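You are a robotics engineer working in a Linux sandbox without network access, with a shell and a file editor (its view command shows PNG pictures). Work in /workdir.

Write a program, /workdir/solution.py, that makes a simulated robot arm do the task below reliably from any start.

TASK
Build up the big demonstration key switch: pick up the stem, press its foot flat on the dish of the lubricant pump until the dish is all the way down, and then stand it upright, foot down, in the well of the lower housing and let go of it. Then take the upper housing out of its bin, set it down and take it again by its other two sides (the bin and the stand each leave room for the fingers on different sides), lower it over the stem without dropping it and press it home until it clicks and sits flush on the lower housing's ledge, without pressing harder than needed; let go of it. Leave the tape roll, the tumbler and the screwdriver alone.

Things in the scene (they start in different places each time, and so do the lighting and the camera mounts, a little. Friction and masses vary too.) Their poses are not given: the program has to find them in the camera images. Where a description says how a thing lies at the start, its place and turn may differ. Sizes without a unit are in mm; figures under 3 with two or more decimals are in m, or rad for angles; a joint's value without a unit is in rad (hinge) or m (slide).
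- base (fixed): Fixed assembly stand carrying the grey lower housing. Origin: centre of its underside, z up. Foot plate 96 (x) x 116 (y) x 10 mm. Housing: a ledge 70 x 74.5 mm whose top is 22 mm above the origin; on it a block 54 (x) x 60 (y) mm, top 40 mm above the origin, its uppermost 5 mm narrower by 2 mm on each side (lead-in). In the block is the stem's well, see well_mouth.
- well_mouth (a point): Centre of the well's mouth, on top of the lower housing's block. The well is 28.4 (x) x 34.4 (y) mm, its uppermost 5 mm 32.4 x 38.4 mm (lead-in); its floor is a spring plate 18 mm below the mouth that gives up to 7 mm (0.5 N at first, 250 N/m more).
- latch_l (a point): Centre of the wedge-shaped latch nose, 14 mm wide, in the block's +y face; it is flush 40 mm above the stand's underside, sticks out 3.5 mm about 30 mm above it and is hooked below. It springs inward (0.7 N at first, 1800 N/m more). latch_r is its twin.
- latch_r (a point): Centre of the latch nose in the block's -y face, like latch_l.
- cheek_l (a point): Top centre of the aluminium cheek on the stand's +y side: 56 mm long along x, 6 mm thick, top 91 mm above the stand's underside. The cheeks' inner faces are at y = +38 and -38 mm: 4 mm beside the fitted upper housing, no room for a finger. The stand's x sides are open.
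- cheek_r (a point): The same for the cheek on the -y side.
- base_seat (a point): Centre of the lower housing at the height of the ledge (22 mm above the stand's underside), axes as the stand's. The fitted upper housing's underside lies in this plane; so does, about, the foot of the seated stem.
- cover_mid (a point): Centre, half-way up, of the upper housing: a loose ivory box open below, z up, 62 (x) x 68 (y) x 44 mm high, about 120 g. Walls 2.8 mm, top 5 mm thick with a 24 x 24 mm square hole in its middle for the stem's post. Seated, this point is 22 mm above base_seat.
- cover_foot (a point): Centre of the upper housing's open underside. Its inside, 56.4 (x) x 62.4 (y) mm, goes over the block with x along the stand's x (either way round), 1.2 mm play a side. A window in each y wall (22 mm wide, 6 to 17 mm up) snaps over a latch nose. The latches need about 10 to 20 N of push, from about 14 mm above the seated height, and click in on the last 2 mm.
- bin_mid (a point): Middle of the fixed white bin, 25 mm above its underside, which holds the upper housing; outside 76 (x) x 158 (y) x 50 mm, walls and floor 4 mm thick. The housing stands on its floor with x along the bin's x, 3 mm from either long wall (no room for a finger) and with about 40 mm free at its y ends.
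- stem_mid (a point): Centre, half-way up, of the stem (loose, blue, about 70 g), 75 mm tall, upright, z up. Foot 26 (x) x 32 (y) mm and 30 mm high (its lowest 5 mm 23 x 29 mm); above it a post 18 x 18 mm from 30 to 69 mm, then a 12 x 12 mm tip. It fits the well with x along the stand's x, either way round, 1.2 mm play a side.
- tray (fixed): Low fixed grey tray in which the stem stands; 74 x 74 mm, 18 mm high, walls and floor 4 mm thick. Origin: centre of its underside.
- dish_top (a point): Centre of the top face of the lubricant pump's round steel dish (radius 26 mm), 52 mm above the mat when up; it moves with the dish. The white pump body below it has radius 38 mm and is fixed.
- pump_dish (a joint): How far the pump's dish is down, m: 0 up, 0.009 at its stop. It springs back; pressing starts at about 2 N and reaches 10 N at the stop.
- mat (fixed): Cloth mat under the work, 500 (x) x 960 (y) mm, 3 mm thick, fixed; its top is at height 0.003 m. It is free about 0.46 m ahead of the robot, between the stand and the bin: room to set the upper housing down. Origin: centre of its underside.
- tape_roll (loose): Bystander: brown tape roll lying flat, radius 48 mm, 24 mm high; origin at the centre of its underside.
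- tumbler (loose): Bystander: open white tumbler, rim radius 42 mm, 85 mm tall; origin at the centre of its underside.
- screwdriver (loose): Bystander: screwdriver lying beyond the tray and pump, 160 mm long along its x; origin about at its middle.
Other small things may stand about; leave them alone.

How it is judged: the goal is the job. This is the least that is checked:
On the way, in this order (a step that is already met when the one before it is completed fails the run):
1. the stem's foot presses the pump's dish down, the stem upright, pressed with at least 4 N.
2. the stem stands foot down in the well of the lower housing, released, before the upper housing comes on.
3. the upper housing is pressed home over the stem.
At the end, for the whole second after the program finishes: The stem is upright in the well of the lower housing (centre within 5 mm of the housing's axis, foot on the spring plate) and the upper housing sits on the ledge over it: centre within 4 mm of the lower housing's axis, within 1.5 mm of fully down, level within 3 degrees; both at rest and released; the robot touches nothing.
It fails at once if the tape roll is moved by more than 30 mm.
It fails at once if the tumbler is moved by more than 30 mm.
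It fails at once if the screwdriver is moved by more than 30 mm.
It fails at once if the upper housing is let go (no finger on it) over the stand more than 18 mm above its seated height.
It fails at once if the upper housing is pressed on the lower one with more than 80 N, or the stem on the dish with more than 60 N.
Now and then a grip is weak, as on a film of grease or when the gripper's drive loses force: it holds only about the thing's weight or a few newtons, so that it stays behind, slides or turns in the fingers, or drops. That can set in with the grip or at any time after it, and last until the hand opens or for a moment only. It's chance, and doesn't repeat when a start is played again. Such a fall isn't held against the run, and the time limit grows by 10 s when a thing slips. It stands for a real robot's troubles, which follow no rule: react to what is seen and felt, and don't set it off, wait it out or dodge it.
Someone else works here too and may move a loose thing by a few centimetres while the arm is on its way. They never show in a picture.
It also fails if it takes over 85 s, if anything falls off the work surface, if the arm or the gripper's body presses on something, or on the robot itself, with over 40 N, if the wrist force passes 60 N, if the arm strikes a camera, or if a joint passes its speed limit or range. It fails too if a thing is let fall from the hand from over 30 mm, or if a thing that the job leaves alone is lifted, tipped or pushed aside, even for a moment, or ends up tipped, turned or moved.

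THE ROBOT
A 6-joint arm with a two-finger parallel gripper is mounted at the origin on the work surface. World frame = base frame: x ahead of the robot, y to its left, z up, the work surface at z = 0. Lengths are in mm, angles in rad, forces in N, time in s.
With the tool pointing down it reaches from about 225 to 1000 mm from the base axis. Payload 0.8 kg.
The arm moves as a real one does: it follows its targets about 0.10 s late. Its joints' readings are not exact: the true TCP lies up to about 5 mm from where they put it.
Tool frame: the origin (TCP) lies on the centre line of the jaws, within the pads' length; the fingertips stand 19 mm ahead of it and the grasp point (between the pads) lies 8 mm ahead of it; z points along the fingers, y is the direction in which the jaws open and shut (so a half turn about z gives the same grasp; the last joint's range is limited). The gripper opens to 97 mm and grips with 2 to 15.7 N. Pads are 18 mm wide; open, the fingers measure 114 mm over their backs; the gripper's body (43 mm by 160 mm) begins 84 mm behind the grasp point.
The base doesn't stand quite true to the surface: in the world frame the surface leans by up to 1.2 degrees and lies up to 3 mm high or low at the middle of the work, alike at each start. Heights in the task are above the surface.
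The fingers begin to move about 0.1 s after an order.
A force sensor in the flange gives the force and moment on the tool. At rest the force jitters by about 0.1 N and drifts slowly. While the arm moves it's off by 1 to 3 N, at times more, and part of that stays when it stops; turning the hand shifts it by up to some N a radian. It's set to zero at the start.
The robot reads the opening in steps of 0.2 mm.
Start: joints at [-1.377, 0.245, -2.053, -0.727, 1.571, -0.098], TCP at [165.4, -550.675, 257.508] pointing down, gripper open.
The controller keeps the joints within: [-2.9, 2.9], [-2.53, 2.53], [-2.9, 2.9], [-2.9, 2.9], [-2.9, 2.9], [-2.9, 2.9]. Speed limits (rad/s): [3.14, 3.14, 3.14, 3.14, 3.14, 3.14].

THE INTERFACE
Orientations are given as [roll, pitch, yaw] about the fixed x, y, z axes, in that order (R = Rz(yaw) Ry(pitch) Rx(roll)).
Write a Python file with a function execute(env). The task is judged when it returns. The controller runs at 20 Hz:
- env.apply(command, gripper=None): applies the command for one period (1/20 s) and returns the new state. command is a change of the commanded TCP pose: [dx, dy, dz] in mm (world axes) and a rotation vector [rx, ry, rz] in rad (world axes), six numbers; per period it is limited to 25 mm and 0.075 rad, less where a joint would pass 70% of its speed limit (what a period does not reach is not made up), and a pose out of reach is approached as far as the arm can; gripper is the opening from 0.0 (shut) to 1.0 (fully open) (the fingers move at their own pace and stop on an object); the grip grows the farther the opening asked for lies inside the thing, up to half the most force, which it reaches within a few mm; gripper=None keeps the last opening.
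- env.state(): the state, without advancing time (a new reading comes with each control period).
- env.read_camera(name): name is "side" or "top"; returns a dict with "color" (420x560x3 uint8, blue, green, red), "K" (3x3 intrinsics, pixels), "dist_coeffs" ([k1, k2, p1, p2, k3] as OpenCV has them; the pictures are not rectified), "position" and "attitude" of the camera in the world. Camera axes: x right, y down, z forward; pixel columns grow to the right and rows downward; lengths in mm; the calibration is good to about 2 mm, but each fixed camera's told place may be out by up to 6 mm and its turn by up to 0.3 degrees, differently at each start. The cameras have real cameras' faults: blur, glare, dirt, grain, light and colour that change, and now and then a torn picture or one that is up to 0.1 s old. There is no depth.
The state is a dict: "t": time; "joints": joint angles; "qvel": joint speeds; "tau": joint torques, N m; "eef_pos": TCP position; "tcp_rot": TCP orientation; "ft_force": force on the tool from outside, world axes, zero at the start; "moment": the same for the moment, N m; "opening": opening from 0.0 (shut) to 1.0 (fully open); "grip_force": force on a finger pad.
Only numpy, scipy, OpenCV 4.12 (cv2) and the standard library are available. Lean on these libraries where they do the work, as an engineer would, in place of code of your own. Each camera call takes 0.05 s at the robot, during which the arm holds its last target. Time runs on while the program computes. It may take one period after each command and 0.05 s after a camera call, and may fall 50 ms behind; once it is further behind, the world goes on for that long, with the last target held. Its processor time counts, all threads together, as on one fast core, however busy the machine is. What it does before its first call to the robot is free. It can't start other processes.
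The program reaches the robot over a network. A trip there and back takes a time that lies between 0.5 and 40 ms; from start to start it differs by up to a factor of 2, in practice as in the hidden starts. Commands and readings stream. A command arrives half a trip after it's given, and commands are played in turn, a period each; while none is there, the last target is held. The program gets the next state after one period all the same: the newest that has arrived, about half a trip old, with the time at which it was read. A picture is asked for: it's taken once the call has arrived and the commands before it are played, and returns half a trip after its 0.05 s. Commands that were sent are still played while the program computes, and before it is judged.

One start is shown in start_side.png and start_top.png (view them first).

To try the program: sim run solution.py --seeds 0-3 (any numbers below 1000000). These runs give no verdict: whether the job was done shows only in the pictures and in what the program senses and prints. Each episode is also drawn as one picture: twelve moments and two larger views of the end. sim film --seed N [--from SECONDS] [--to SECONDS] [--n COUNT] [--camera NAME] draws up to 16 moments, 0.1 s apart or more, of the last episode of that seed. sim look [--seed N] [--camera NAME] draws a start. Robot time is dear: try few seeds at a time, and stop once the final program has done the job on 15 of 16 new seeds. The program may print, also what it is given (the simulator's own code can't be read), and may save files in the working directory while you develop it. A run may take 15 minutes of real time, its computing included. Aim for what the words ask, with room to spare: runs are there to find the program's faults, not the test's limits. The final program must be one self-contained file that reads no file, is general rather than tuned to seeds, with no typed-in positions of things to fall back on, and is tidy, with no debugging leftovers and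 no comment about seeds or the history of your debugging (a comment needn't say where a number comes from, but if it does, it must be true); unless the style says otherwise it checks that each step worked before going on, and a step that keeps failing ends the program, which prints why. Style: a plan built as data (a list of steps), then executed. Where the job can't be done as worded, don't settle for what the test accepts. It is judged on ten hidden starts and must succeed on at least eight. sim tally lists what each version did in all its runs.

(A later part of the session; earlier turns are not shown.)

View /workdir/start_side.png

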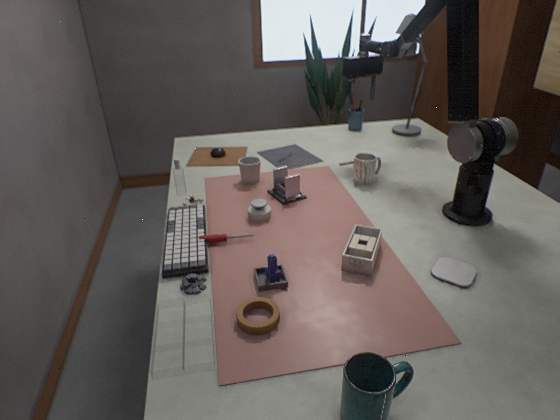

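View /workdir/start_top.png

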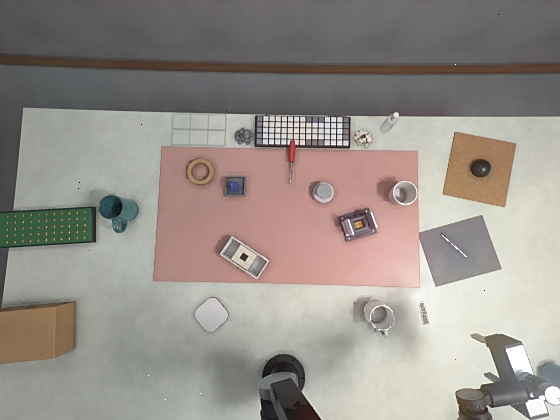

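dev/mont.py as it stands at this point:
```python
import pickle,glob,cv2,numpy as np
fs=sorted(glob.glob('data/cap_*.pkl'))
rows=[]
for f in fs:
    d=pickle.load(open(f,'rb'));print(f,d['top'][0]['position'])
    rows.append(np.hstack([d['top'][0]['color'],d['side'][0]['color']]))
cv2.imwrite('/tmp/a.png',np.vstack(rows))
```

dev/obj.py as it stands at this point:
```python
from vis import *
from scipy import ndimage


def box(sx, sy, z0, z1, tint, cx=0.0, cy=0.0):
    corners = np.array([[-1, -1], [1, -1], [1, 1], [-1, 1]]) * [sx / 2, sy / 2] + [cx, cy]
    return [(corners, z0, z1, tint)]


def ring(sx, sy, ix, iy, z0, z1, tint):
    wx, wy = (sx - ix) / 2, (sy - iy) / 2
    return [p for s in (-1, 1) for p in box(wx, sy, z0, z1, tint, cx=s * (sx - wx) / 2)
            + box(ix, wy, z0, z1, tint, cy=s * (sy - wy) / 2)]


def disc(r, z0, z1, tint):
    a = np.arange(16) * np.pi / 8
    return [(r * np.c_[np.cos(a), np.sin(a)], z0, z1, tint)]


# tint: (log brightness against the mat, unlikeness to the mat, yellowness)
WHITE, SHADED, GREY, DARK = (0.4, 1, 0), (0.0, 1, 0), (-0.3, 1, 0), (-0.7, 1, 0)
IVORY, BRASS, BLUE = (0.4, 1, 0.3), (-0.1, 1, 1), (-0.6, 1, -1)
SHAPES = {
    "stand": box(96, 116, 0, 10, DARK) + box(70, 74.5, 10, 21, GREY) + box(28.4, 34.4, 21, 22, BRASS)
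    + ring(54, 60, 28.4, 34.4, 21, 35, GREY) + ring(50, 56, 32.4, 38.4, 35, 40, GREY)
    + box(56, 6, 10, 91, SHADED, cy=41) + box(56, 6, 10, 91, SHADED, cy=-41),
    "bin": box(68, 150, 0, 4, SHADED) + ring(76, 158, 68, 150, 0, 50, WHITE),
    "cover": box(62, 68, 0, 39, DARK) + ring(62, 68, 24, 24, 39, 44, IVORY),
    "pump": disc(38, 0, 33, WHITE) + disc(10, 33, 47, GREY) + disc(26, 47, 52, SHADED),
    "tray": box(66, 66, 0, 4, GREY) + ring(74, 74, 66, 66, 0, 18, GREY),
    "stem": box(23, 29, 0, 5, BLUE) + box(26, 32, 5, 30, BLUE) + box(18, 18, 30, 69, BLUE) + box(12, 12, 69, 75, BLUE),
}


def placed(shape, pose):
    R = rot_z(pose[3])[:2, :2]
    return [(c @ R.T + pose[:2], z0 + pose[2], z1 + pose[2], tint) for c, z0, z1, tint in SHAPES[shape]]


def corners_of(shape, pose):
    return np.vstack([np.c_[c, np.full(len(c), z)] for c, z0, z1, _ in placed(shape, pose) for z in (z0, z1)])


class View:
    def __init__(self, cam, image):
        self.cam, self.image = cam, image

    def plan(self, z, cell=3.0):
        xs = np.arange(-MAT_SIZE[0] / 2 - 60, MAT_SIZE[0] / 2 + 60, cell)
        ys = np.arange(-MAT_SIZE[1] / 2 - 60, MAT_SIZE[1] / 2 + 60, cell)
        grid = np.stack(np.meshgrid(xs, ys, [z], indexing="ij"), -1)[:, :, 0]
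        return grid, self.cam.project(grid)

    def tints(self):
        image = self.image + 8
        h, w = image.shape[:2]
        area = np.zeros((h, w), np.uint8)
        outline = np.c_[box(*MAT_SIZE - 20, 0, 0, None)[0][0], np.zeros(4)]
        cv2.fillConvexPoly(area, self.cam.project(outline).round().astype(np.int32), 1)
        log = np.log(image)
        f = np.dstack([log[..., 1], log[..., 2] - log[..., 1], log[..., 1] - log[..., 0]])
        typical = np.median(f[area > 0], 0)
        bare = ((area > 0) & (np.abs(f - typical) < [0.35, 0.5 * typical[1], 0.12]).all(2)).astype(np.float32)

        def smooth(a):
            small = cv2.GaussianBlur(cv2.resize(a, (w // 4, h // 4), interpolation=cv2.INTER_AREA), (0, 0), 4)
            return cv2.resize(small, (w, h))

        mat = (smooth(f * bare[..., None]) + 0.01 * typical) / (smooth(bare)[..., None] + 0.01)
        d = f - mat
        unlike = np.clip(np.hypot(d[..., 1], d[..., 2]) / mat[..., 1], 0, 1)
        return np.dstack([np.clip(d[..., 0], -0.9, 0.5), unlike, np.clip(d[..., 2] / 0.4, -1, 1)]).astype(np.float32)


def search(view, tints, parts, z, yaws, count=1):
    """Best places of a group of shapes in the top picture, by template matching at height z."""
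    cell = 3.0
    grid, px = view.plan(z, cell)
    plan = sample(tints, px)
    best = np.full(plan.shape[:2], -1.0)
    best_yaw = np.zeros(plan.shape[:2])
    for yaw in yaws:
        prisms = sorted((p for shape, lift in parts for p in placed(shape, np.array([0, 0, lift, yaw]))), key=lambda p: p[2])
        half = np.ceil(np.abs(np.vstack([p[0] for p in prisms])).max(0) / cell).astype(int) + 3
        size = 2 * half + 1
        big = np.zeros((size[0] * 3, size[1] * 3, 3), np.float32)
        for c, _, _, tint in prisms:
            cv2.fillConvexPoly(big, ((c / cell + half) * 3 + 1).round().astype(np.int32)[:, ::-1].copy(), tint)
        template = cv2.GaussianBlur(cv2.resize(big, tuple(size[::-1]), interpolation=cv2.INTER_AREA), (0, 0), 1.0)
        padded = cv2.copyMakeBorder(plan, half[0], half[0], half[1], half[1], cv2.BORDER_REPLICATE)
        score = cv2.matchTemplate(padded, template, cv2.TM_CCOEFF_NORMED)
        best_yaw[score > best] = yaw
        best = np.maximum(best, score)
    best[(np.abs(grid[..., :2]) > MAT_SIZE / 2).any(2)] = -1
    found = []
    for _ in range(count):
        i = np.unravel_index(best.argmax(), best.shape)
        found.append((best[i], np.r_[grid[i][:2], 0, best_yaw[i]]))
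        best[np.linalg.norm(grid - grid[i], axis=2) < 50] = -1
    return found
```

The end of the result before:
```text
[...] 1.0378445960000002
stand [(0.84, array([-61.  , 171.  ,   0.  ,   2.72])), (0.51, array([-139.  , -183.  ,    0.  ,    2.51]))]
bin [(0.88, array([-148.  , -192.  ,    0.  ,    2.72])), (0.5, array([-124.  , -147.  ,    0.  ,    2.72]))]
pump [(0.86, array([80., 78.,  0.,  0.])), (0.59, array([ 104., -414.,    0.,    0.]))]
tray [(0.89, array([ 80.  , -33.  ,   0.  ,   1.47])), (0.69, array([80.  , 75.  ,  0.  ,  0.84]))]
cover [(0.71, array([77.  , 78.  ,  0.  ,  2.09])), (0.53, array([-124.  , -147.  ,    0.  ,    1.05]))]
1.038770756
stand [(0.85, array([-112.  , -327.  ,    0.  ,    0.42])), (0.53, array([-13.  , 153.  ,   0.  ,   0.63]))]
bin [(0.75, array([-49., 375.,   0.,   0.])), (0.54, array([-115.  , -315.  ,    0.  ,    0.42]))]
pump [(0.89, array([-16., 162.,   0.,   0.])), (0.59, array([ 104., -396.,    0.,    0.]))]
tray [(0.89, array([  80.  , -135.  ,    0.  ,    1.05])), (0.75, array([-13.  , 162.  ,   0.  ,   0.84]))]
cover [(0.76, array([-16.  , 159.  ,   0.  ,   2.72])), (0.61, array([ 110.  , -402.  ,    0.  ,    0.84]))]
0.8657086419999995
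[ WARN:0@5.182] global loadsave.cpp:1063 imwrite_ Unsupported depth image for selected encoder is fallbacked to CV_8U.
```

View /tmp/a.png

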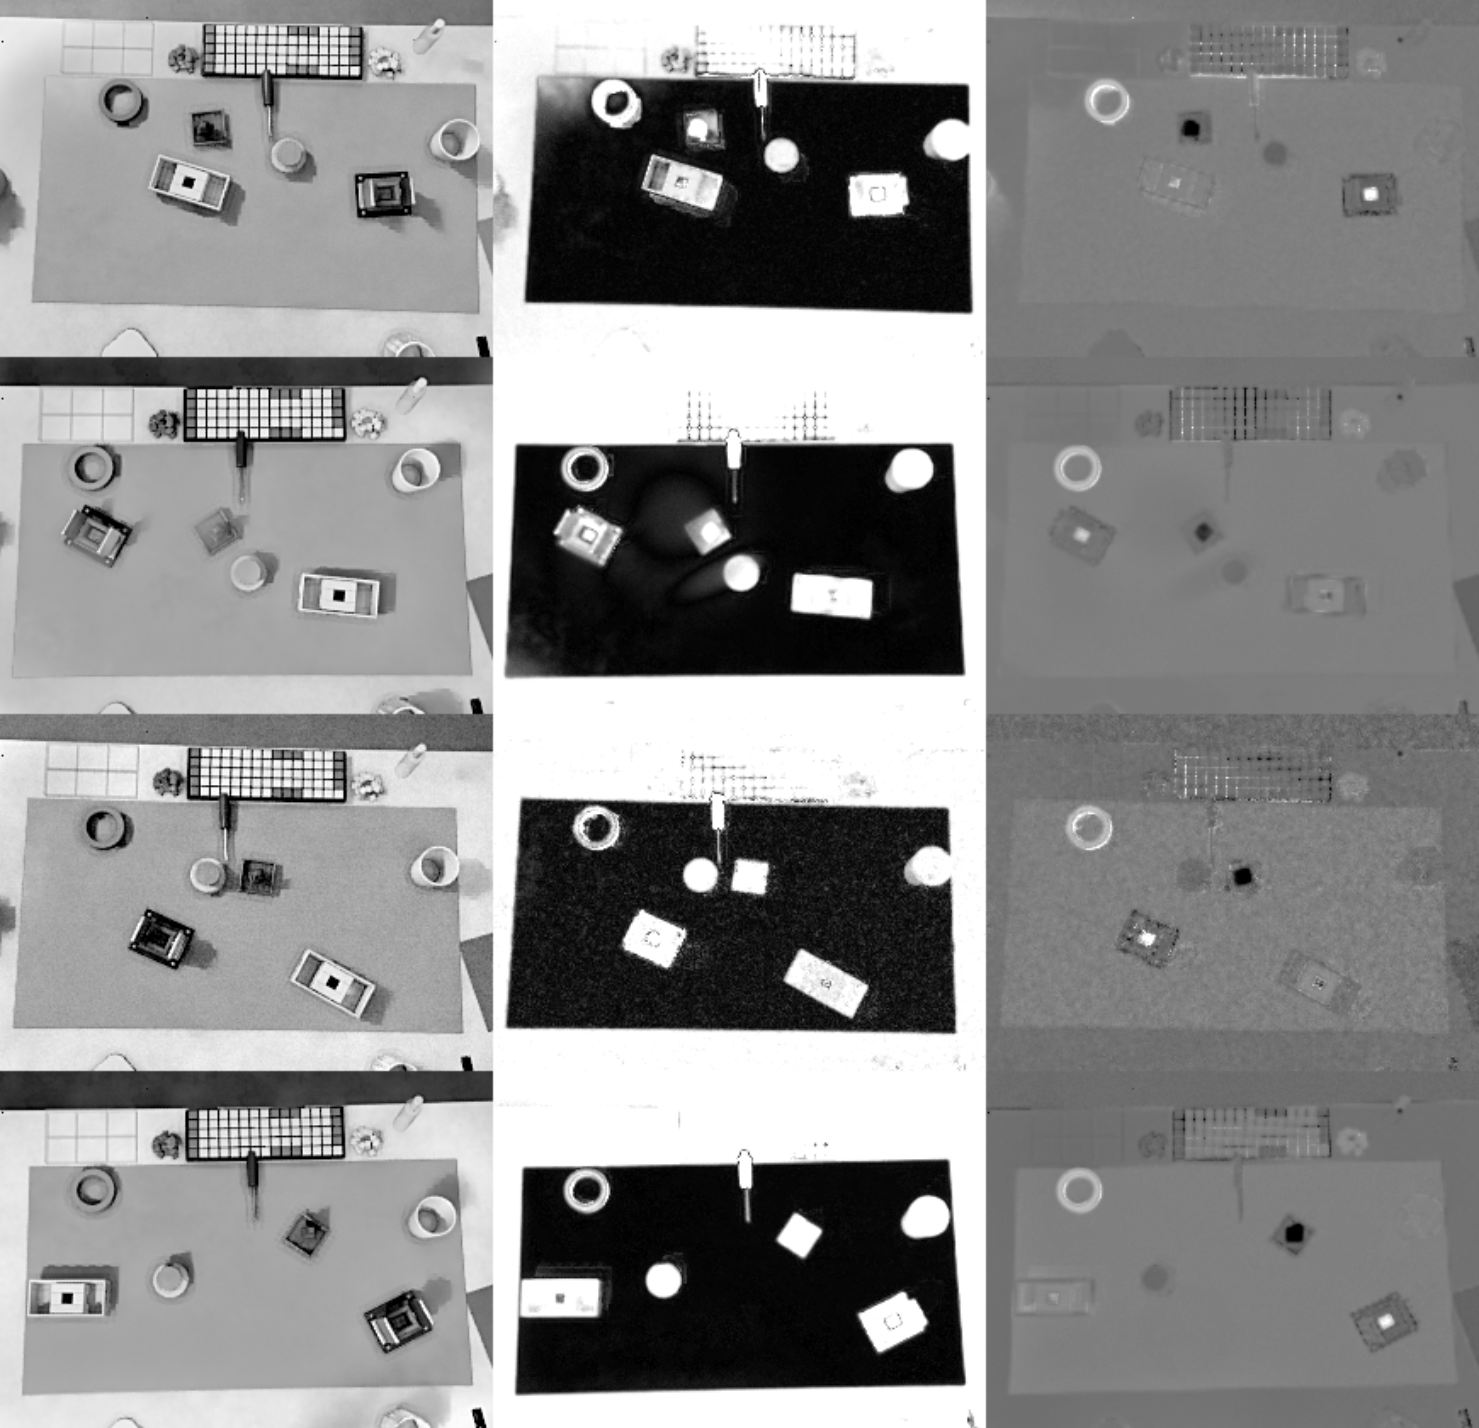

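```bash
cd /workdir; sed -i 's/IVORY, BRASS, BLUE = (0.4, 1, 0.3)/IVORY, BRASS, BLUE = (0.4, 1, 0.1)/' dev/obj.py; cat >> dev/obj.py <<'E'


class Sketch:
    """Draws a group of shapes into one camera's picture as flat faces whose colours are fitted."""
    FINE = 4
    BLUR = 0.8

    def __init__(self, view, things, moving, hidden=None):
        self.cam, self.things = view.cam, things
        px = self.cam.project(np.vstack([corners_of(*things[i]) for i in moving]))
        self.lo = np.maximum(px.min(0).astype(int) - 5, 0)
        hi = np.minimum(px.max(0).astype(int) + 7, view.image.shape[1::-1])
        self.size = tuple(int(s) for s in hi - self.lo)
        window = np.s_[self.lo[1]:hi[1], self.lo[0]:hi[0]]
        self.photo = cv2.GaussianBlur(view.image[window], (0, 0), 0.5)
        self.seen = np.ones(self.size[::-1], bool) if hidden is None else ~hidden[window]
        self.moving = moving
        self.list_faces()

    def list_faces(self):
        """Visible faces in painter's order: layer by layer upward, far sides first, tops last."""
        prisms = []
        for i, (shape, pose) in enumerate(self.things):
            px = self.cam.project(corners_of(shape, pose)) - self.lo
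            if (px.max(0) > 0).all() and (px.min(0) < self.size).all():
                eye = rot_z(-pose[3]) @ (self.cam.p - np.r_[pose[:2], 0])
                prisms += [(i, c, z0 + pose[2], z1 + pose[2], eye) for c, z0, z1, _ in SHAPES[shape]]
        levels = np.unique([p[2:4] for p in prisms])
        faces, label = [], 0
        for i, c, z0, z1, eye in prisms:
            base = self.things[i][1][2]
            cuts = levels[(levels >= z0) & (levels <= z1)]
            for a, b in zip(c, np.roll(c, -1, 0)):
                if (b[1] - a[1]) * (eye[0] - a[0]) > (b[0] - a[0]) * (eye[1] - a[1]):
                    label += 1
                    far = np.hypot(*((a + b) / 2 - eye[:2]))
                    faces += [((hi, -far), i, label, [[*a, lo - base], [*b, lo - base], [*b, hi - base], [*a, hi - base]])
                              for lo, hi in zip(cuts, cuts[1:])]
            label += 1
            faces.append(((z1, 0), i, label, [[*p, z1 - base] for p in c]))
        faces.sort(key=lambda f: f[0])
        self.count = label + 1
        self.labels = [f[2] for f in faces]
        self.points = np.vstack([f[3] for f in faces])
        self.owner = np.concatenate([[f[1]] * len(f[3]) for f in faces])
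        self.ends = np.cumsum([0] + [len(f[3]) for f in faces])
        self.is_moving = np.zeros(self.count, bool)
        self.is_moving[[f[2] for f in faces if f[1] in self.moving]] = True

    def draw(self, poses):
        pose = poses[self.owner]
        c, s = np.cos(pose[:, 3]), np.sin(pose[:, 3])
        x, y, z = self.points.T
        px = self.cam.project(np.c_[c * x - s * y, s * x + c * y, z] + pose[:, :3])
        px = np.round(((px - self.lo + 0.5) * self.FINE - 0.5) * 16).astype(np.int32)
        canvas = np.zeros((self.size[1] * self.FINE, self.size[0] * self.FINE), np.uint8)
        for label, a, b in zip(self.labels, self.ends, self.ends[1:]):
            cv2.fillConvexPoly(canvas, px[a:b], label, cv2.LINE_8, 4)
        return canvas

    def soften(self, fine):
        return cv2.GaussianBlur(cv2.resize(fine, self.size, interpolation=cv2.INTER_AREA), (0, 0), self.BLUR)

    def frame(self, *candidates):
        """Choose the pixels to compare and guess the background behind the shapes."""
        canvases = [self.draw(poses) for poses in candidates]
        covered = np.max([self.soften((c > 0).astype(np.float32)) for c in canvases], 0) > 0.04
        own = np.max([self.soften(self.is_moving[c].astype(np.float32)) for c in canvases], 0) > 0.04
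        self.used = (cv2.dilate(own.astype(np.uint8), np.ones((3, 3), np.uint8)) > 0) & self.seen
        free = (~covered & self.seen).astype(np.float32)
        total, weight = 1e-6 * self.photo.mean((0, 1)), 1e-6
        for sigma, share in ((1.2, 1.0), (4.0, 0.01)):
            total = total + share * cv2.GaussianBlur(self.photo * free[..., None], (0, 0), sigma)
            weight = weight + share * cv2.GaussianBlur(free, (0, 0), sigma)[..., None]
        self.background = (total / weight)[self.used]

    def compare(self, poses):
        """Fit the faces' colours; returns a robust cost."""
        canvas = self.draw(poses)
        w, h = self.size
        cell = (np.arange(h).repeat(self.FINE)[:, None] * w + np.arange(w).repeat(self.FINE)) * self.count
        cover = np.bincount((cell + canvas).ravel(), minlength=w * h * self.count).astype(np.float32)
        cover = cv2.GaussianBlur(cover.reshape(h, w, -1) / self.FINE ** 2, (0, 0), self.BLUR)[self.used]
        self.A = cover[:, 1:]
        target = self.photo[self.used] - cover[:, :1] * self.background
        mean = target.sum(0) / max(self.A.sum(), 1e-6)
        self.weight = np.ones(len(target), np.float32)
        for _ in range(2):
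            Aw = self.A * self.weight[:, None]
            self.solver = np.linalg.solve(Aw.T @ self.A + 0.05 * np.eye(self.count - 1, dtype=np.float32), Aw.T)
            colours = mean + self.solver @ (target - self.A.sum(1, keepdims=True) * mean)
            self.error = target - self.A @ colours
            square = (self.error ** 2).sum(1) / NOISE ** 2
            self.weight = 1 / (1 + square)
        self.palette = np.vstack([[0, 0, 0, 1], np.c_[colours, np.zeros(len(colours))]]).astype(np.float32)
        return np.log1p(square).sum()

    def paint(self, poses):
        soft = self.soften(self.palette.take(self.draw(poses), 0))[self.used]
        return soft[:, :3] + soft[:, 3:] * self.background

    def normal_equations(self, poses, steps):
        J = np.stack([self.paint(poses + d) - self.paint(poses - d) for d in steps]) / 2
        J -= self.A @ (self.solver @ J)
        Jw = (J * self.weight[:, None]).reshape(len(J), -1) / NOISE ** 2
        return Jw @ J.reshape(len(J), -1).T, Jw @ self.error.ravel()


NOISE = 20.0


def fit(views, things, moving, hidden={}, rounds=8, lift=False):
    """Refine x, y and yaw of things[i], i in moving, against all views. Returns the new things."""
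    poses = np.array([pose for _, pose in things])
    steps = []
    for i in moving:
        reach = np.linalg.norm(SHAPES[things[i][0]][0][0], axis=1).max()
        for axis, size in ((0, 1.5), (1, 1.5), (3, 1.8 / reach))[:2 if things[i][0] == "pump" else 3]:
            steps.append(np.zeros_like(poses))
            steps[-1][i, axis] = size
    steps = np.array(steps)
    sketches = [Sketch(v, things, moving, hidden.get(n)) for n, v in views.items()]
    for k in range(rounds):
        H, g = 0.05 * np.eye(len(steps)), 0
        for s in sketches:
            s.frame(poses)
            s.compare(poses)
            h, b = s.normal_equations(poses, steps)
            H, g = H + h, g + b
        move = np.clip(1.3 * np.linalg.solve(H, g), -2, 2)
        poses = poses + np.tensordot(move, steps, 1)
        if np.abs(move).max() < 0.08:
            break
    fit.sk, fit.k = sketches, k
    return [(shape, pose) for (shape, _), pose in zip(things, poses)]


def costs(views, candidates, moving, hidden={}):
    total = np.zeros(len(candidates))
    for n, view in views.items():
        frame = Sketch(view, candidates[0], moving, hidden.get(n))
        all_poses = [np.array([p for _, p in things]) for things in candidates]
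        frame.frame(*all_poses)
        for k, things in enumerate(candidates):
            frame.things = things
            frame.list_faces()
            total[k] += frame.compare(all_poses[k])
    return total
E
cat > dev/t3.py <<'E'
import sys;sys.path.insert(0,'dev')
from obj import *
import pickle,glob,time
np.set_printoptions(precision=2,suppress=True,linewidth=200)
rows=[]
def show(things):
    out=[];P=np.array([p for _,p in things])
    for s in fit.sk:
        s.frame(P);s.compare(P);m=s.photo.copy();m[s.used]=s.paint(P)
        for im in(s.photo,m): out.append(cv2.resize(np.clip(im*1.2,0,255).astype(np.uint8),(180,180),interpolation=cv2.INTER_CUBIC))
    return np.hstack(out)
def f3(p): return np.r_[p[:2],np.degrees(p[3])]
for f in sorted(glob.glob('data/cap_*.pkl')):
    d=pickle.load(open(f,'rb'))
    cams={n:Camera.as_told(d[n][0]) for n in('top','side')}
    ims={n:np.median([s['color'] for s in d[n][:3]],0).astype(np.float32) for n in cams}
    R,p,c=register(cams,ims)
    V={n:View(c[n],ims[n]) for n in c};v=V['top'];T=v.tints();t=time.process_time()
    Y=np.radians(np.arange(0,180,12));th=[]
    for parts,z,y in(([('stand',0)],20,Y),([('bin',0),('cover',4)],48,Y),([('pump',0)],40,[0]),([('tray',0),('stem',4)],20,Y[:8])):
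        q=search(v,T,parts,z,y)[0][1]
        th+=[(s,q+[0,0,l,0]) for s,l in parts]
    ims=[]
    for mv in([0],[1,2],[3],[4,5]):
        t=time.process_time();t0=th;th=fit(V,th,mv,rounds=12);k=fit.k;dt=time.process_time()-t;ims.append(show(th))
        a=fit({'top':V['top']},th,mv);b=fit({'side':V['side']},th,mv)
        for i in mv: print(th[i][0],f3(th[i][1]),'coarse',f3(t0[i][1]-th[i][1]),'top',f3(a[i][1]-th[i][1]),'side',f3(b[i][1]-th[i][1]),k,round(dt,2))
    cand=[]
    for a in range(0,180,15):
        q=list(th);q[5]=('stem',th[5][1]+[0,0,0,np.radians(a)]);cand.append(q)
    for n in V: cs=costs({n:V[n]},cand,[5]);print(n,cs-cs.min())
    rows+=[np.hstack(ims[:2]),np.hstack(ims[2:])]
cv2.imwrite('/tmp/a.png',np.vstack(rows))
E
OPENBLAS_NUM_THREADS=1 python3 dev/t3.py
```

View /tmp/a.png

```text
stand [  -1.05 -275.6     4.55] coarse [ 0.05 -0.4   7.45] top [-0.08 -0.02  0.09] side [ 1.45  0.99 -0.02] 5 0.12
bin [ 11.78 143.28 164.32] coarse [2.22 0.72 3.68] top [-0.24 -0.45 -0.02] side [ 0.46  2.55 -0.07] 4 0.13
cover [ 12.32 144.67 164.17] coarse [ 1.68 -0.67  3.83] top [ 0.04 -0.31  0.03] side [-0.06  0.24 -0.21] 4 0.13
pump [ 77.82 -63.95   0.  ] coarse [-0.82 -2.05  0.  ] top [ 0.33 -0.19  0.  ] side [-0.11  0.29  0.  ] 3 0.07
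tray [139.25 109.94   7.19] coarse [-5.25 -1.94  4.81] top [-1.5  -5.73 -0.83] side [0.39 0.56 0.03] 11 0.18
stem [132.19 106.84  -1.5 ] coarse [ 1.81  1.16 13.5 ] top [-7.09 -0.04 -6.86] side [ 0.19 -0.13  0.61] 11 0.18
top [ 3.81 11.5  13.56  6.56  7.06  5.08  8.46 13.62 14.44  0.    5.29  0.31]
side [  0.    73.89 167.18 208.39 166.58  95.49   5.92  52.51 160.13 214.1  173.89  94.75]
stand [ 45.46 309.94 151.88] coarse [-1.46 -0.94  4.12] top [ 1.49 -0.21  0.17] side [-0.3   0.11 -0.02] 5 0.12
bin [ -85.74 -198.82  174.2 ] coarse [ 0.74  0.82 -6.2 ] top [-0.42  0.2   0.02] side [ 0.52 -1.21  0.26] 6 0.12
cover [ -85.11 -199.54  173.71] coarse [ 0.11  1.54 -5.71] top [-0.26  0.02  0.08] side [ 0.26 -0.51  0.76] 6 0.12
pump [-34.33  -7.81   0.  ] coarse [-2.67 -4.19  0.  ] top [-4.52 -0.74  0.  ] side [ 0.48 -0.17  0.  ] 11 0.12
tray [52.44 58.87 31.93] coarse [ 0.56 -1.87  4.07] top [-1.35 -7.19 -1.85] side [0.06 0.13 0.17] 5 0.2
stem [52.11 54.84 44.16] coarse [ 0.89  2.16 -8.16] top [-0.67  0.72 22.78] side [-0.05  0.32 -2.44] 5 0.2
top [19.9   8.81  6.46 10.84 29.06 24.7   7.86  0.    1.4  11.25 33.68 28.91]
side [  0.    45.69 115.54 133.43 103.15  66.71  13.77  37.3  117.88 144.77 107.92  61.32]
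stand [-58.51 176.27 156.6 ] coarse [-2.49 -5.27 -0.6 ] top [-0.02 -1.    0.29] side [ 0.08  1.49 -0.09] 6 0.1
bin [-148.18 -190.77  152.15] coarse [ 0.18 -1.23  3.85] top [-0.03  0.08  0.04] side [-0.51 -1.49 -0.23] 4 0.07
cover [-147.26 -191.76  151.56] coarse [-0.74 -0.24  4.44] top [-0.02  0.04 -0.02] side [-0.58 -1.63  0.07] 4 0.07
pump [81.4  81.33  0.  ] coarse [-1.4  -3.33  0.  ] top [-1.84 -3.06  0.  ] side [1.19 6.83 0.  ] 11 0.08
tray [ 79.76 -36.05  83.91] coarse [0.24 3.05 0.09] top [-2.53 -0.97 -0.73] side [ 1.13  8.56 -0.62] 10 0.12
stem [ 79.58 -31.3   95.87] coarse [  0.42  -1.7  -11.87] top [ 2.   -0.38 12.79] side [ 0.19  3.56 -4.46] 10 0.12
top [ 0.    5.15 14.97 18.51 29.25 36.84  4.92  2.07 11.62 17.56 33.09 38.25]
side [12.06 42.87 75.83 74.02 54.26 55.59  0.   34.39 76.86 80.61 53.27 48.01]
stand [-113.28 -327.21   25.27] coarse [ 1.28  0.21 -1.27] top [ 0.12 -0.02  0.1 ] side [-1.13 -1.47 -1.28] 4 0.06
bin [-48.95 377.91  -1.18] coarse [-0.05 -2.91  1.18] top [-0.79 -0.55 -0.01] side [ 0.08  0.09 -0.  ] 3 0.13
cover [-49.24 376.42  -1.51] coarse [ 0.24 -1.42  1.51] top [-0.41 -0.09  2.4 ] side [ 0.07  0.06 -0.09] 3 0.13
pump [-11.   168.57   0.  ] coarse [-5.   -6.57  0.  ] top [ 1.97 -0.47  0.  ] side [-0.34  0.08  0.  ] 11 0.11
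tray [  78.15 -135.69   54.64] coarse [1.85 0.69 5.36] top [ 0.13  3.09 -0.67] side [ 0.4  -0.52 -0.04] 11 0.16
stem [  81.53 -139.75   87.72] coarse [ -1.53   4.75 -27.72] top [-1.11  0.64  3.86] side [ 0.35  2.38 -0.09] 11 0.16
top [10.97 13.55 16.53 23.97 21.65  7.47  0.   13.95 19.54 26.51 25.78 16.54]
side [  4.    43.98  98.81 122.31  88.27  37.64   0.    30.75  93.77 120.19  95.27  42.21]
```

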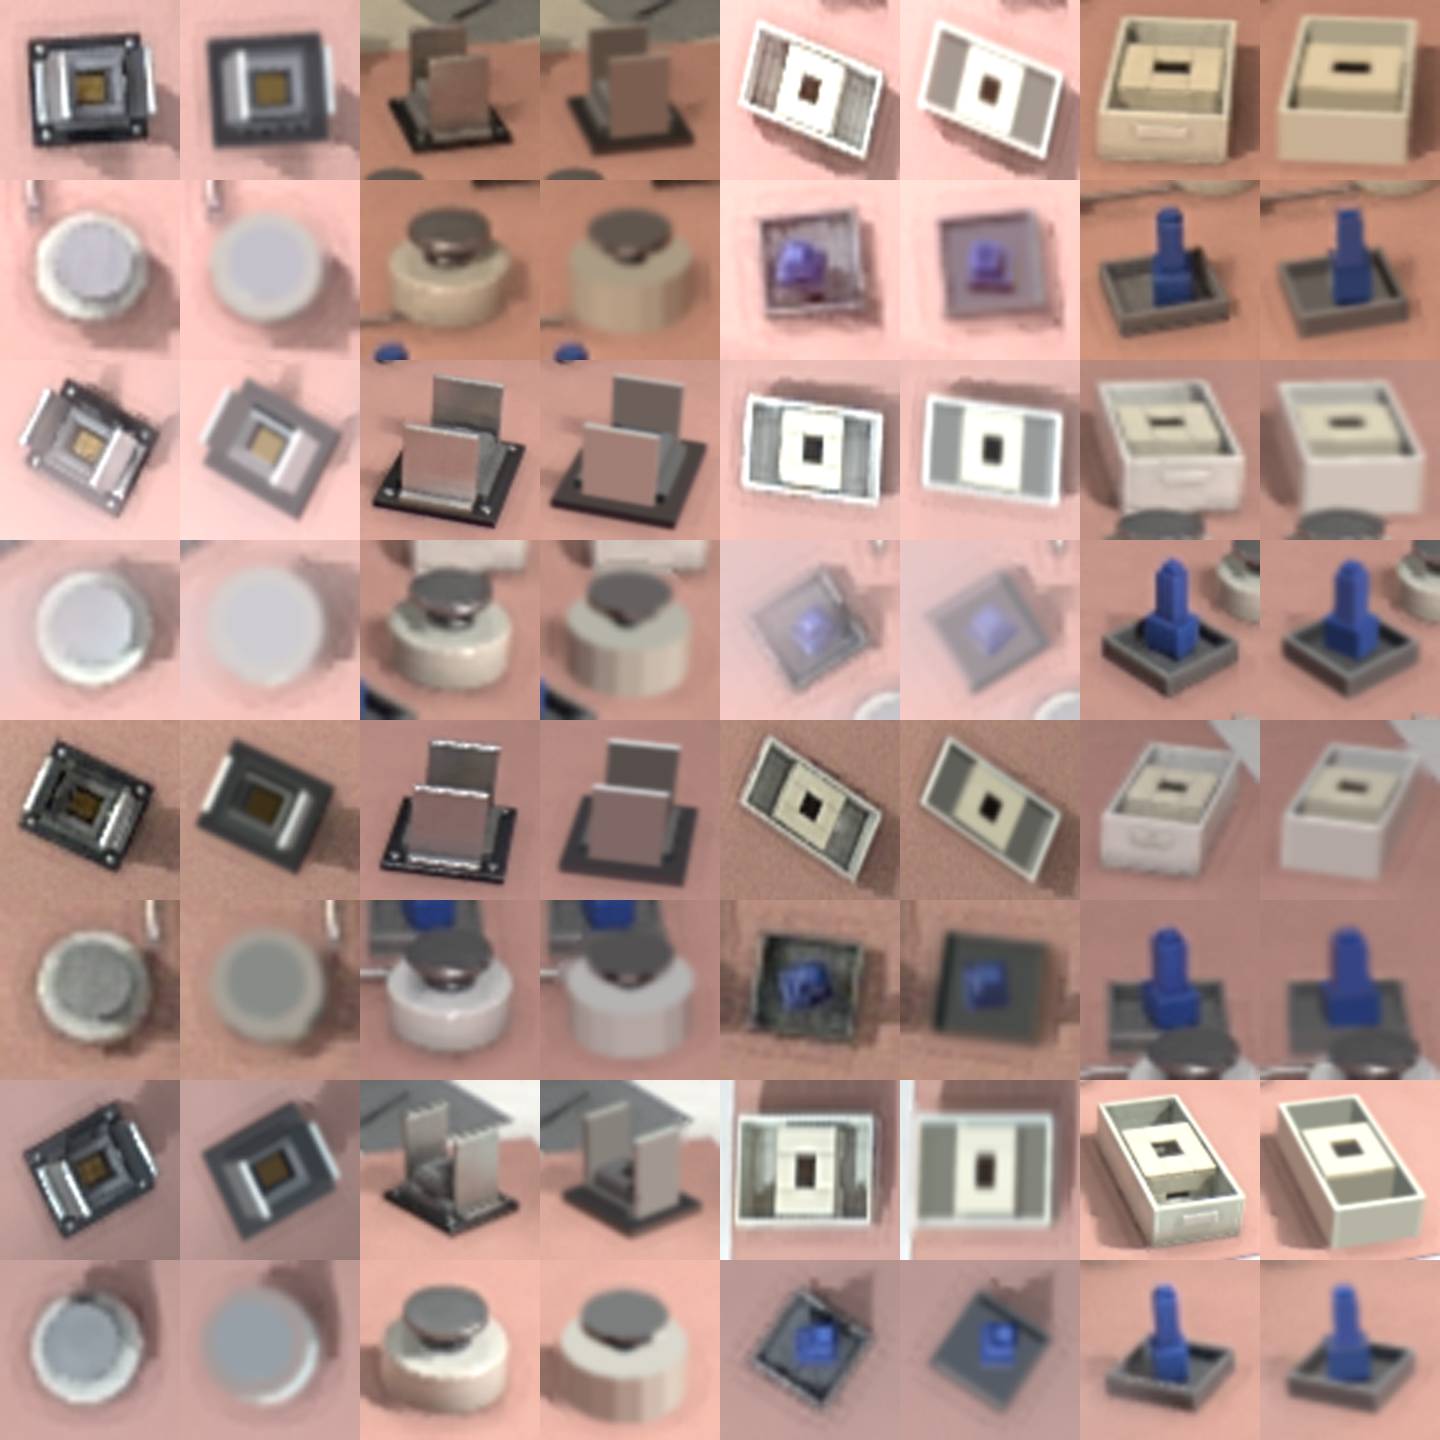

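```bash
cd /workdir; python3 - <<'E'
s=open('dev/obj.py').read()
s=s.replace('''self.photo = cv2.GaussianBlur(view.image[window], (0, 0), 0.5)''','''b, g, r = cv2.split(cv2.GaussianBlur(view.image[window], (0, 0), 0.6) + 15)
        self.photo = np.dstack([(b + g + r) / np.median(b + g + r) * 9, 20 * (r - g) / (r + g), 20 * (g - b) / (g + b)])''')
s=s.replace("BLUR = 0.8","BLUR = 0.7")
s=s.replace("prisms += [(i, c, z0 + pose[2], z1 + pose[2], eye) for c, z0, z1, _ in SHAPES[shape]]","prisms += [(i, c - 0.3 * np.sign(c - c.mean(0)), z0 + pose[2], z1 + pose[2], eye, tint) for c, z0, z1, tint in SHAPES[shape]]")
s=s.replace("faces, label = [], 0","faces, label, material = [], 0, []")
s=s.replace("for i, c, z0, z1, eye in prisms:","for i, c, z0, z1, eye, tint in prisms:")
s=s.replace("for p in c]))\n","for p in c]))\n            material += [(i, *tint)] * (label - len(material))\n")
s=s.replace("        self.count = label + 1\n","""        self.count = label + 1
        same = (np.array(material)[:, None] == np.array(material)).all(2)
        self.spread = np.eye(label) - 0.999 * same / same.sum(1)
""")
a=s.index("        mean = target.sum(0)");b=s.index("        self.palette")
s=s[:a]+'''        self.weight = np.ones_like(target)
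        for _ in range(2):
            Aw = self.A.T * self.weight.T[:, None]
            self.solver = np.linalg.inv(Aw @ self.A + self.LIKENESS[:, None, None] * self.spread) @ Aw
            colours = (self.solver @ target.T[..., None])[..., 0].T
            self.error = target - self.A @ colours
            self.weight = 1 / (1 + self.error ** 2)
'''+s[b:]
s=s.replace("return np.log1p(square).sum()","return np.log1p(self.error ** 2).sum() + (self.LIKENESS * colours * (self.spread @ colours)).sum()")
s=s.replace("    FINE = 4\n","    FINE = 4\n    LIKENESS = np.array([0.3, 8.0, 8.0])\n")
s=s.replace("J -= self.A @ (self.solver @ J)","J -= (self.A @ (self.solver @ J.T)).T")
s=s.replace("(J * self.weight[:, None]).reshape(len(J), -1) / NOISE ** 2","(J * self.weight).reshape(len(J), -1)")
s=s.replace("disc(38, 0, 33, WHITE) + disc(10, 33, 47, GREY) + disc(26, 47, 52, SHADED)","disc(38, 0, 30, WHITE) + disc(14, 30, 47, GREY) + disc(26, 47, 52, SHADED)")
s=s.replace("box(62, 68, 0, 39, DARK) + ring(62, 68, 24, 24, 39, 44, IVORY)","box(40, 40, 33, 34, DARK) + ring(62, 68, 40, 40, 0, 34, IVORY) + ring(62, 68, 24, 24, 34, 44, IVORY)")
s=s.replace("reach = np.linalg.norm(SHAPES[things[i][0]][0][0], axis=1).max()","reach = max(np.linalg.norm(p[0], axis=1).max() for p in SHAPES[things[i][0]])")
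open('dev/obj.py','w').write(s)
s=open('dev/t3.py').read()
s=s.replace("np.clip(im*1.2,0,255)","np.clip((im[...,:1]*12+np.dstack([-im[...,2],0*im[...,0],im[...,1]])*12),0,255)")
open('dev/t3.py','w').write(s)
E
OPENBLAS_NUM_THREADS=1 python3 dev/t3.py
```

View /tmp/a.png

```text
stand [  -0.97 -275.81    4.63] coarse [-0.03 -0.19  7.37] top [-0.02 -0.03  0.07] side [ 0.63  1.65 -0.29] 4 0.08
bin [ 12.17 143.79 164.42] coarse [1.83 0.21 3.58] top [ 0.34 -0.6  -0.19] side [ 0.16  0.9  -0.11] 3 0.12
cover [ 12.73 145.27 164.19] coarse [ 1.27 -1.27  3.81] top [ 0.26 -0.49 -0.05] side [0.85 3.57 0.24] 3 0.12
pump [ 78.17 -66.4    0.  ] coarse [-1.17  0.4   0.  ] top [ 0.57 -0.35  0.  ] side [-0.22  0.44  0.  ] 2 0.05
tray [139.05 110.04   7.35] coarse [-5.05 -2.04  4.65] top [-1.56 -4.33 -0.98] side [0.2  0.26 0.28] 6 0.18
stem [131.87 116.17  -4.55] coarse [ 2.13 -8.17 16.55] top [ 0.58 -0.92 -7.31] side [0.38 2.25 2.04] 6 0.18
top [ 1.79 13.47 14.19 13.63 12.56 18.4  25.77 32.9  32.74 23.1  10.01  0.  ]
side [  0.   187.43 377.48 477.39 416.59 265.67  68.98 217.92 397.52 484.7  408.03 208.49]
stand [ 45.44 310.26 152.06] coarse [-1.44 -1.26  3.94] top [ 0.56 -0.37 -0.02] side [-0.07  0.09 -0.04] 3 0.09
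bin [ -85.61 -199.85  174.21] coarse [ 0.61  1.85 -6.21] top [-0.    0.19 -0.04] side [ 0.03 -2.29  0.26] 5 0.15
cover [ -84.87 -199.82  174.08] coarse [-0.13  1.82 -6.08] top [ 0.04 -0.18  0.23] side [ 0.14  2.43 -0.16] 5 0.15
pump [-36.02 -11.91   0.  ] coarse [-0.98 -0.09  0.  ] top [-1.56  0.86  0.  ] side [ 0.37 -0.46  0.  ] 2 0.04
tray [52.95 58.97 31.95] coarse [ 0.05 -1.97  4.05] top [ 0.17 -2.86 -0.95] side [0.04 0.16 0.22] 4 0.15
stem [51.27 52.56 43.41] coarse [ 1.73  4.44 -7.41] top [-0.18 -0.47  9.7 ] side [ 0.02  0.03 -1.3 ] 4 0.15
top [ 3.23  0.    6.41 14.1  21.5  16.97  9.74  7.56 12.05 16.95 21.6  14.27]
side [  0.    57.09 221.36 211.28 107.56  74.02  49.24 133.39 308.37 282.75 151.54  58.56]
stand [-58.53 175.97 156.62] coarse [-2.47 -4.97 -0.62] top [ 0.11 -0.88  0.02] side [ 0.33  1.42 -0.08] 4 0.08
bin [-148.05 -192.17  152.1 ] coarse [0.05 0.17 3.9 ] top [ 0.22  0.39 -0.01] side [-1.86 -3.79 -0.51] 4 0.09
cover [-146.78 -192.26  151.64] coarse [-1.22  0.26  4.36] top [ 0.1  -0.21 -0.18] side [1.35 2.36 0.18] 4 0.09
pump [81.26 77.75  0.  ] coarse [-1.26  0.25  0.  ] top [-0.47  0.    0.  ] side [0.21 0.06 0.  ] 2 0.03
tray [ 81.8  -30.6   83.53] coarse [-1.8  -2.4   0.47] top [ 0.23 -0.12 -0.23] side [-0.37 -0.13  0.34] 7 0.09
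stem [ 79.56 -29.15  91.16] coarse [ 0.44 -3.85 -7.16] top [ 1.43 -1.06 24.02] side [-0.18  0.79 -3.66] 7 0.09
top [48.3  30.9  24.07 33.69 43.99 34.46 18.    0.    9.57 29.73 47.47 52.95]
side [  5.05  78.02 182.26 211.28 128.6   89.74   0.    22.07 156.12 211.38 133.57  67.36]
stand [-113.05 -327.05   25.59] coarse [ 1.05  0.05 -1.59] top [-0.02 -0.02  0.21] side [-0.43 -0.6  -1.43] 3 0.07
bin [-48.79 377.44  -1.15] coarse [-0.21 -2.44  1.15] top [ 0.23 -0.65  0.15] side [0.06 0.12 0.  ] 4 0.29
cover [-49.6  376.62  -1.45] coarse [ 0.6  -1.62  1.45] top [ 0.17 -0.42  0.2 ] side [ 0.    0.12 -0.12] 4 0.29
pump [-12.88 164.02   0.  ] coarse [-3.12 -2.02  0.  ] top [-2.1  -1.89  0.  ] side [0.32 0.42 0.  ] 4 0.06
tray [  79.02 -135.46   54.57] coarse [0.98 0.46 5.43] top [-0.42  1.19 -0.27] side [ 0.2  -0.39  0.22] 10 0.16
stem [  82.44 -138.73   98.38] coarse [ -2.44   3.73 -38.38] top [-0.39 -0.58  6.92] side [ -2.16   0.93 -19.23] 10 0.16
top [24.63 24.97 32.49 36.36 18.01  0.    7.29 33.13 42.52 49.09 45.76 36.45]
side [ 33.89  97.84 167.69 141.73  52.87   0.     7.27  82.34 165.89 159.71  71.45   0.53]
```

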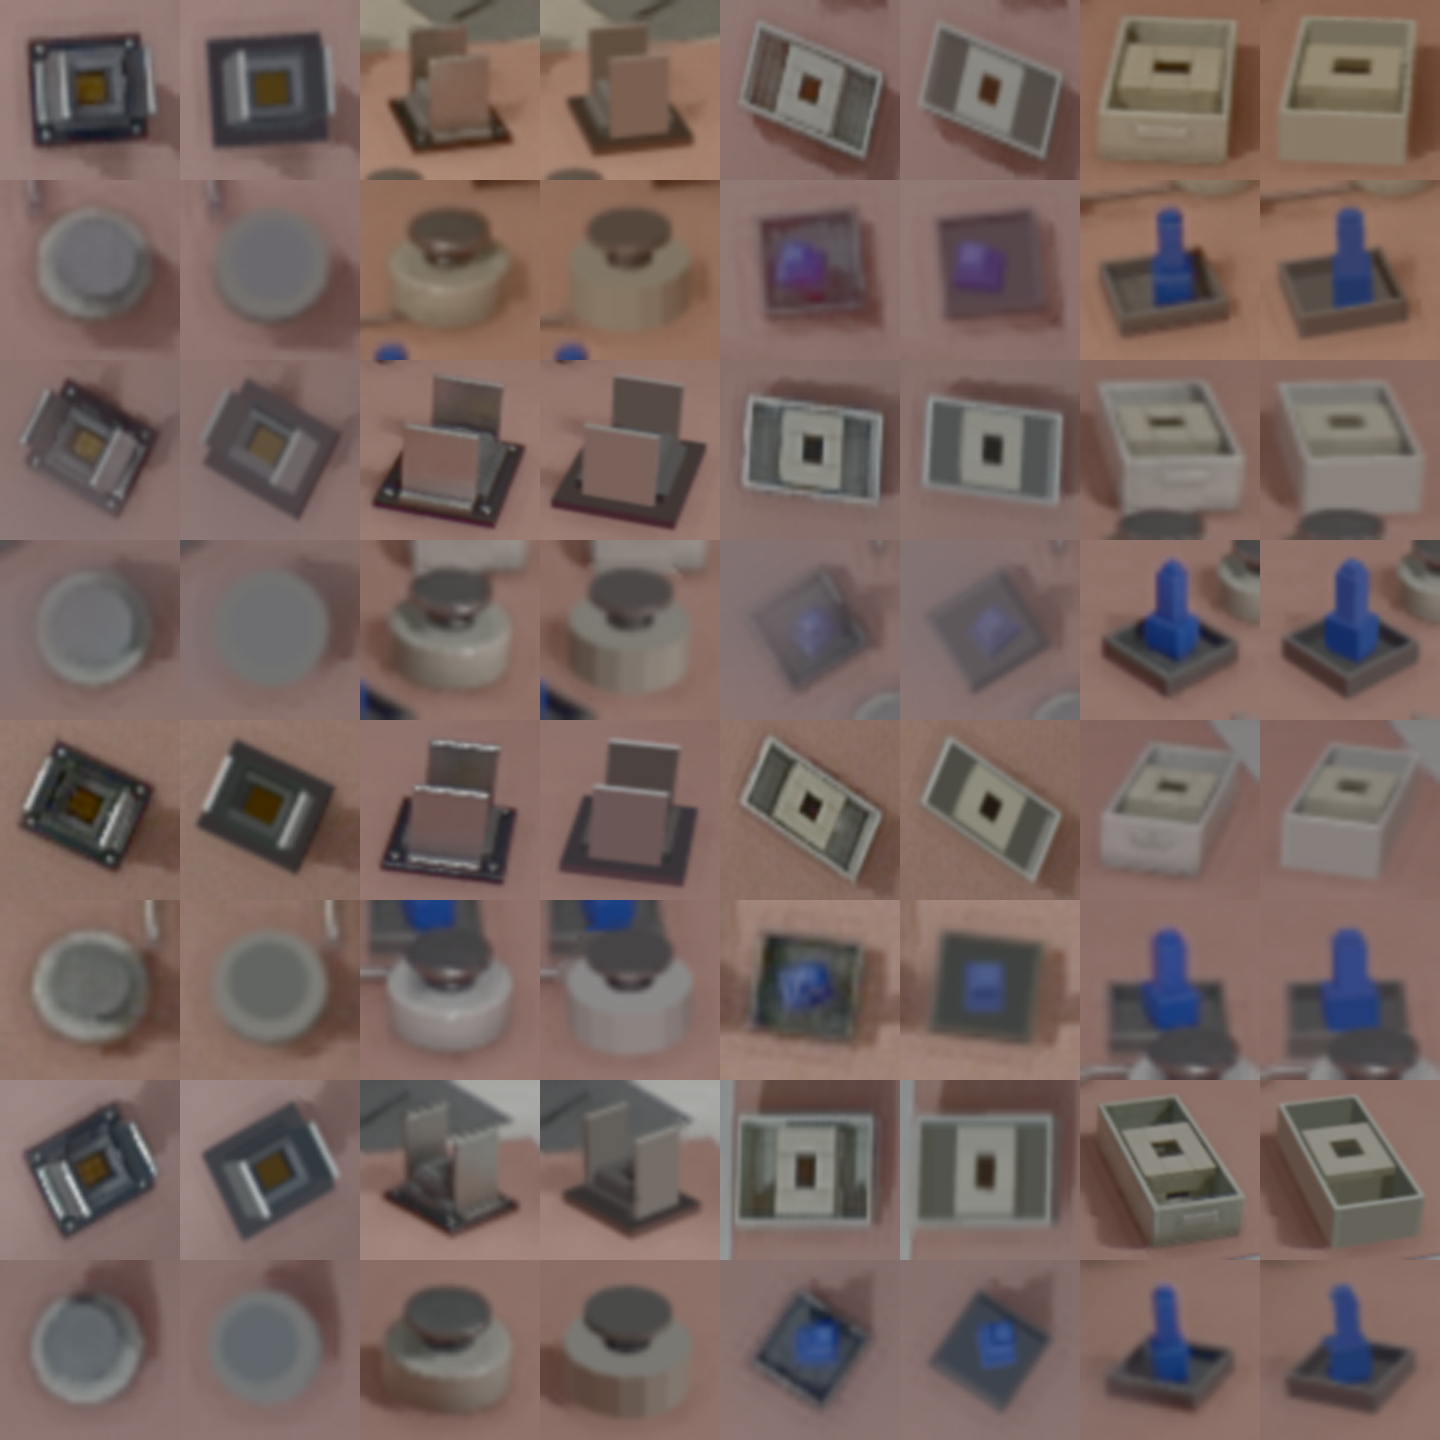

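```bash
cd /workdir; cat > dev/exp1_tail.py <<'E'

import pickle,time
DOWN=np.diag([1.,-1,-1])
class Arm:
    def __init__(s,env,R,p):
        s.env,s.R,s.p=env,R,p;s.log=[];s.tag=''
        s.read(env.state());s.cmd=s.pos.copy();s.cr=s.rot.copy();s.g=1.
    def read(s,st):
        s.st=st;s.pos=s.R.T@(st['eef_pos']-s.p);s.rot=s.R.T@Rotation.from_euler('xyz',st['tcp_rot']).as_matrix();s.f=s.R.T@st['ft_force']
    def step(s,p=None,r=None):
        p=s.cmd if p is None else p;r=s.cr if r is None else r
        s.read(s.env.apply(np.r_[s.R@(p-s.cmd),s.R@Rotation.from_matrix(r@s.cr.T).as_rotvec()],s.g));s.cmd=np.array(p);s.cr=r
        s.log.append((s.tag,s.st,s.cmd.copy(),s.pos.copy(),s.f.copy(),s.rot.copy()))
    def wait(s,n):
        for _ in range(n): s.step()
    def move(s,p,yaw=None,v=400):
        p0,r0=s.cmd.copy(),s.cr;w=np.zeros(3) if yaw is None else Rotation.from_matrix(rot_z(yaw)@DOWN@r0.T).as_rotvec()
        d=np.linalg.norm(p-p0);n=int(np.ceil(20*max(1.5*d/v,1.5*np.linalg.norm(w)/1.45,np.sqrt(6*d/2000))))+1
        for k in range(1,n+1):
            u=k/n;u=u*u*(3-2*u);s.step(p0+(p-p0)*u,Rotation.from_rotvec(w*u).as_matrix()@r0)
    def probe(s,d,L,v=10,F=5):
        s.wait(6);f0=s.f.copy();d=np.array(d,float)
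        for _ in range(int(L/v*20)):
            s.step(s.cmd+d*v/20)
            if -(s.f-f0)@d>F:break
        s.wait(8)
def execute(env):
    d={n:[env.read_camera(n) for _ in range(3)] for n in('top','side')}
    cams={n:Camera.as_told(d[n][0]) for n in d}
    ims={n:np.median([s['color'] for s in d[n]],0).astype(np.float32) for n in cams}
    R,p,c=register(cams,ims)
    V={n:View(c[n],ims[n]) for n in c};v=V['top'];T=v.tints()
    Y=np.radians(np.arange(0,180,12));th=[]
    for parts,z,y in(([('stand',0)],20,Y),([('bin',0),('cover',4)],48,Y),([('pump',0)],40,[0]),([('tray',0),('stem',4)],20,Y[:8])):
        q=search(v,T,parts,z,y)[0][1]
        th+=[(s,q+[0,0,l,0]) for s,l in parts]
    for mv in([0],[1,2],[3],[4,5]): th=fit(V,th,mv)
    print(env.state()['t'],th)
    a=Arm(env,R,p);pics=[]
    S=th[0][1];Q=rot_z(S[3]);c0=np.r_[S[:2],0];yaw=(S[3]+np.pi/2+np.pi/2)%np.pi-np.pi/2
    at=lambda x,y,z:c0+Q@[x,y,z+19]
    a.tag='go';a.move(at(0,0,150),yaw);a.wait(10);pics.append([env.read_camera(n) for n in c])
    a.tag='close';a.g=0;a.wait(25);pics.append([env.read_camera(n) for n in c])
    a.tag='mv';a.move(at(0,41,105));a.tag='z';a.probe([0,0,-1],30)
    a.tag='mv';a.move(a.cmd+[0,0,12]);a.move(at(0,17,105));a.move(at(0,17,80));a.tag='+y';a.probe(Q[:,1],30)
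    a.tag='mv';a.move(at(0,-17,80));a.tag='-y';a.probe(-Q[:,1],30)
    a.tag='mv';a.move(at(0,0,80));a.move(at(0,0,30),v=40);
    for t,dd in(('wx+',Q[:,0]),('wx-',-Q[:,0]),('wy+',Q[:,1]),('wy-',-Q[:,1])):
        a.tag=t;a.probe(dd,20);a.tag='mv';a.move(at(0,0,30))
    a.move(at(0,0,130));a.g=.6
    M=th[5][1];a.tag='go';a.move(np.r_[M[:2],130],(M[3]+np.pi/4)%(np.pi/2)-np.pi/4);a.wait(4);pics.append([env.read_camera(n) for n in c])
    a.move(np.r_[M[:2],26+19],v=150);a.wait(4);pics.append([env.read_camera(n) for n in c]);a.tag='grip';a.g=0;a.wait(25);a.tag='lift';a.move(a.cmd+[0,0,80]);a.wait(10);pics.append([env.read_camera(n) for n in c])
    a.move(a.cmd-[0,0,72]);a.tag='down';a.probe([0,0,-1],20,F=25);a.tag='open';a.g=1;a.wait(20)
    pickle.dump(dict(log=a.log,pics=pics,th=th,R=R,p=p,c={n:vars(c[n]) for n in c}),open('data/e1_%d.pkl'%time.time_ns(),'wb'))
E
(cat dev/vis.py; tail -n +2 dev/obj.py; cat dev/exp1_tail.py) > dev/exp1.py; time sim run dev/exp1.py --seeds 1; ls pics data
```

```text
seed 1: ran (33.72 s, 0.72 s of it while the program computed)
  peaks (forces smoothed over 0.04 s; joint_speed as a share of its limit): {'wrist_N': 12.78, 'joint_speed': 0.29}
  printed:
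    1.0417 [('stand', array([-112.97710443, -326.99614819,    0.        ,    0.44512317])), ('bin', array([-4.87745649e+01,  3.77459462e+02,  0.00000000e+00, -2.00587264e-02])), ('cover', array([-4.96104357e+01,  3.76611695e+02,  4.00000000e+00, -2.52777571e-02])), ('pump', array([-12.93170278, 163.98964384,   0.        ,   0.        ])), ('tray', array([  78.89356665, -135.41109005,    0.        ,    0.95207292])), ('stem', array([  82.31719652, -138.67258465,    4.        ,    1.69974931]))]
seed 1 drawn, picture: /workdir/pics/film_5_1.png
1 run
data:
cap_1799213611728876266.pkl
cap_1799213612130845538.pkl
cap_1799213612148012683.pkl
cap_1799213612372966794.pkl
e1_1799213932354744870.pkl

pics:
film_5_1.png
look_1.png

real	0m35.764s
user	0m0.034s
sys	0m0.007s
```

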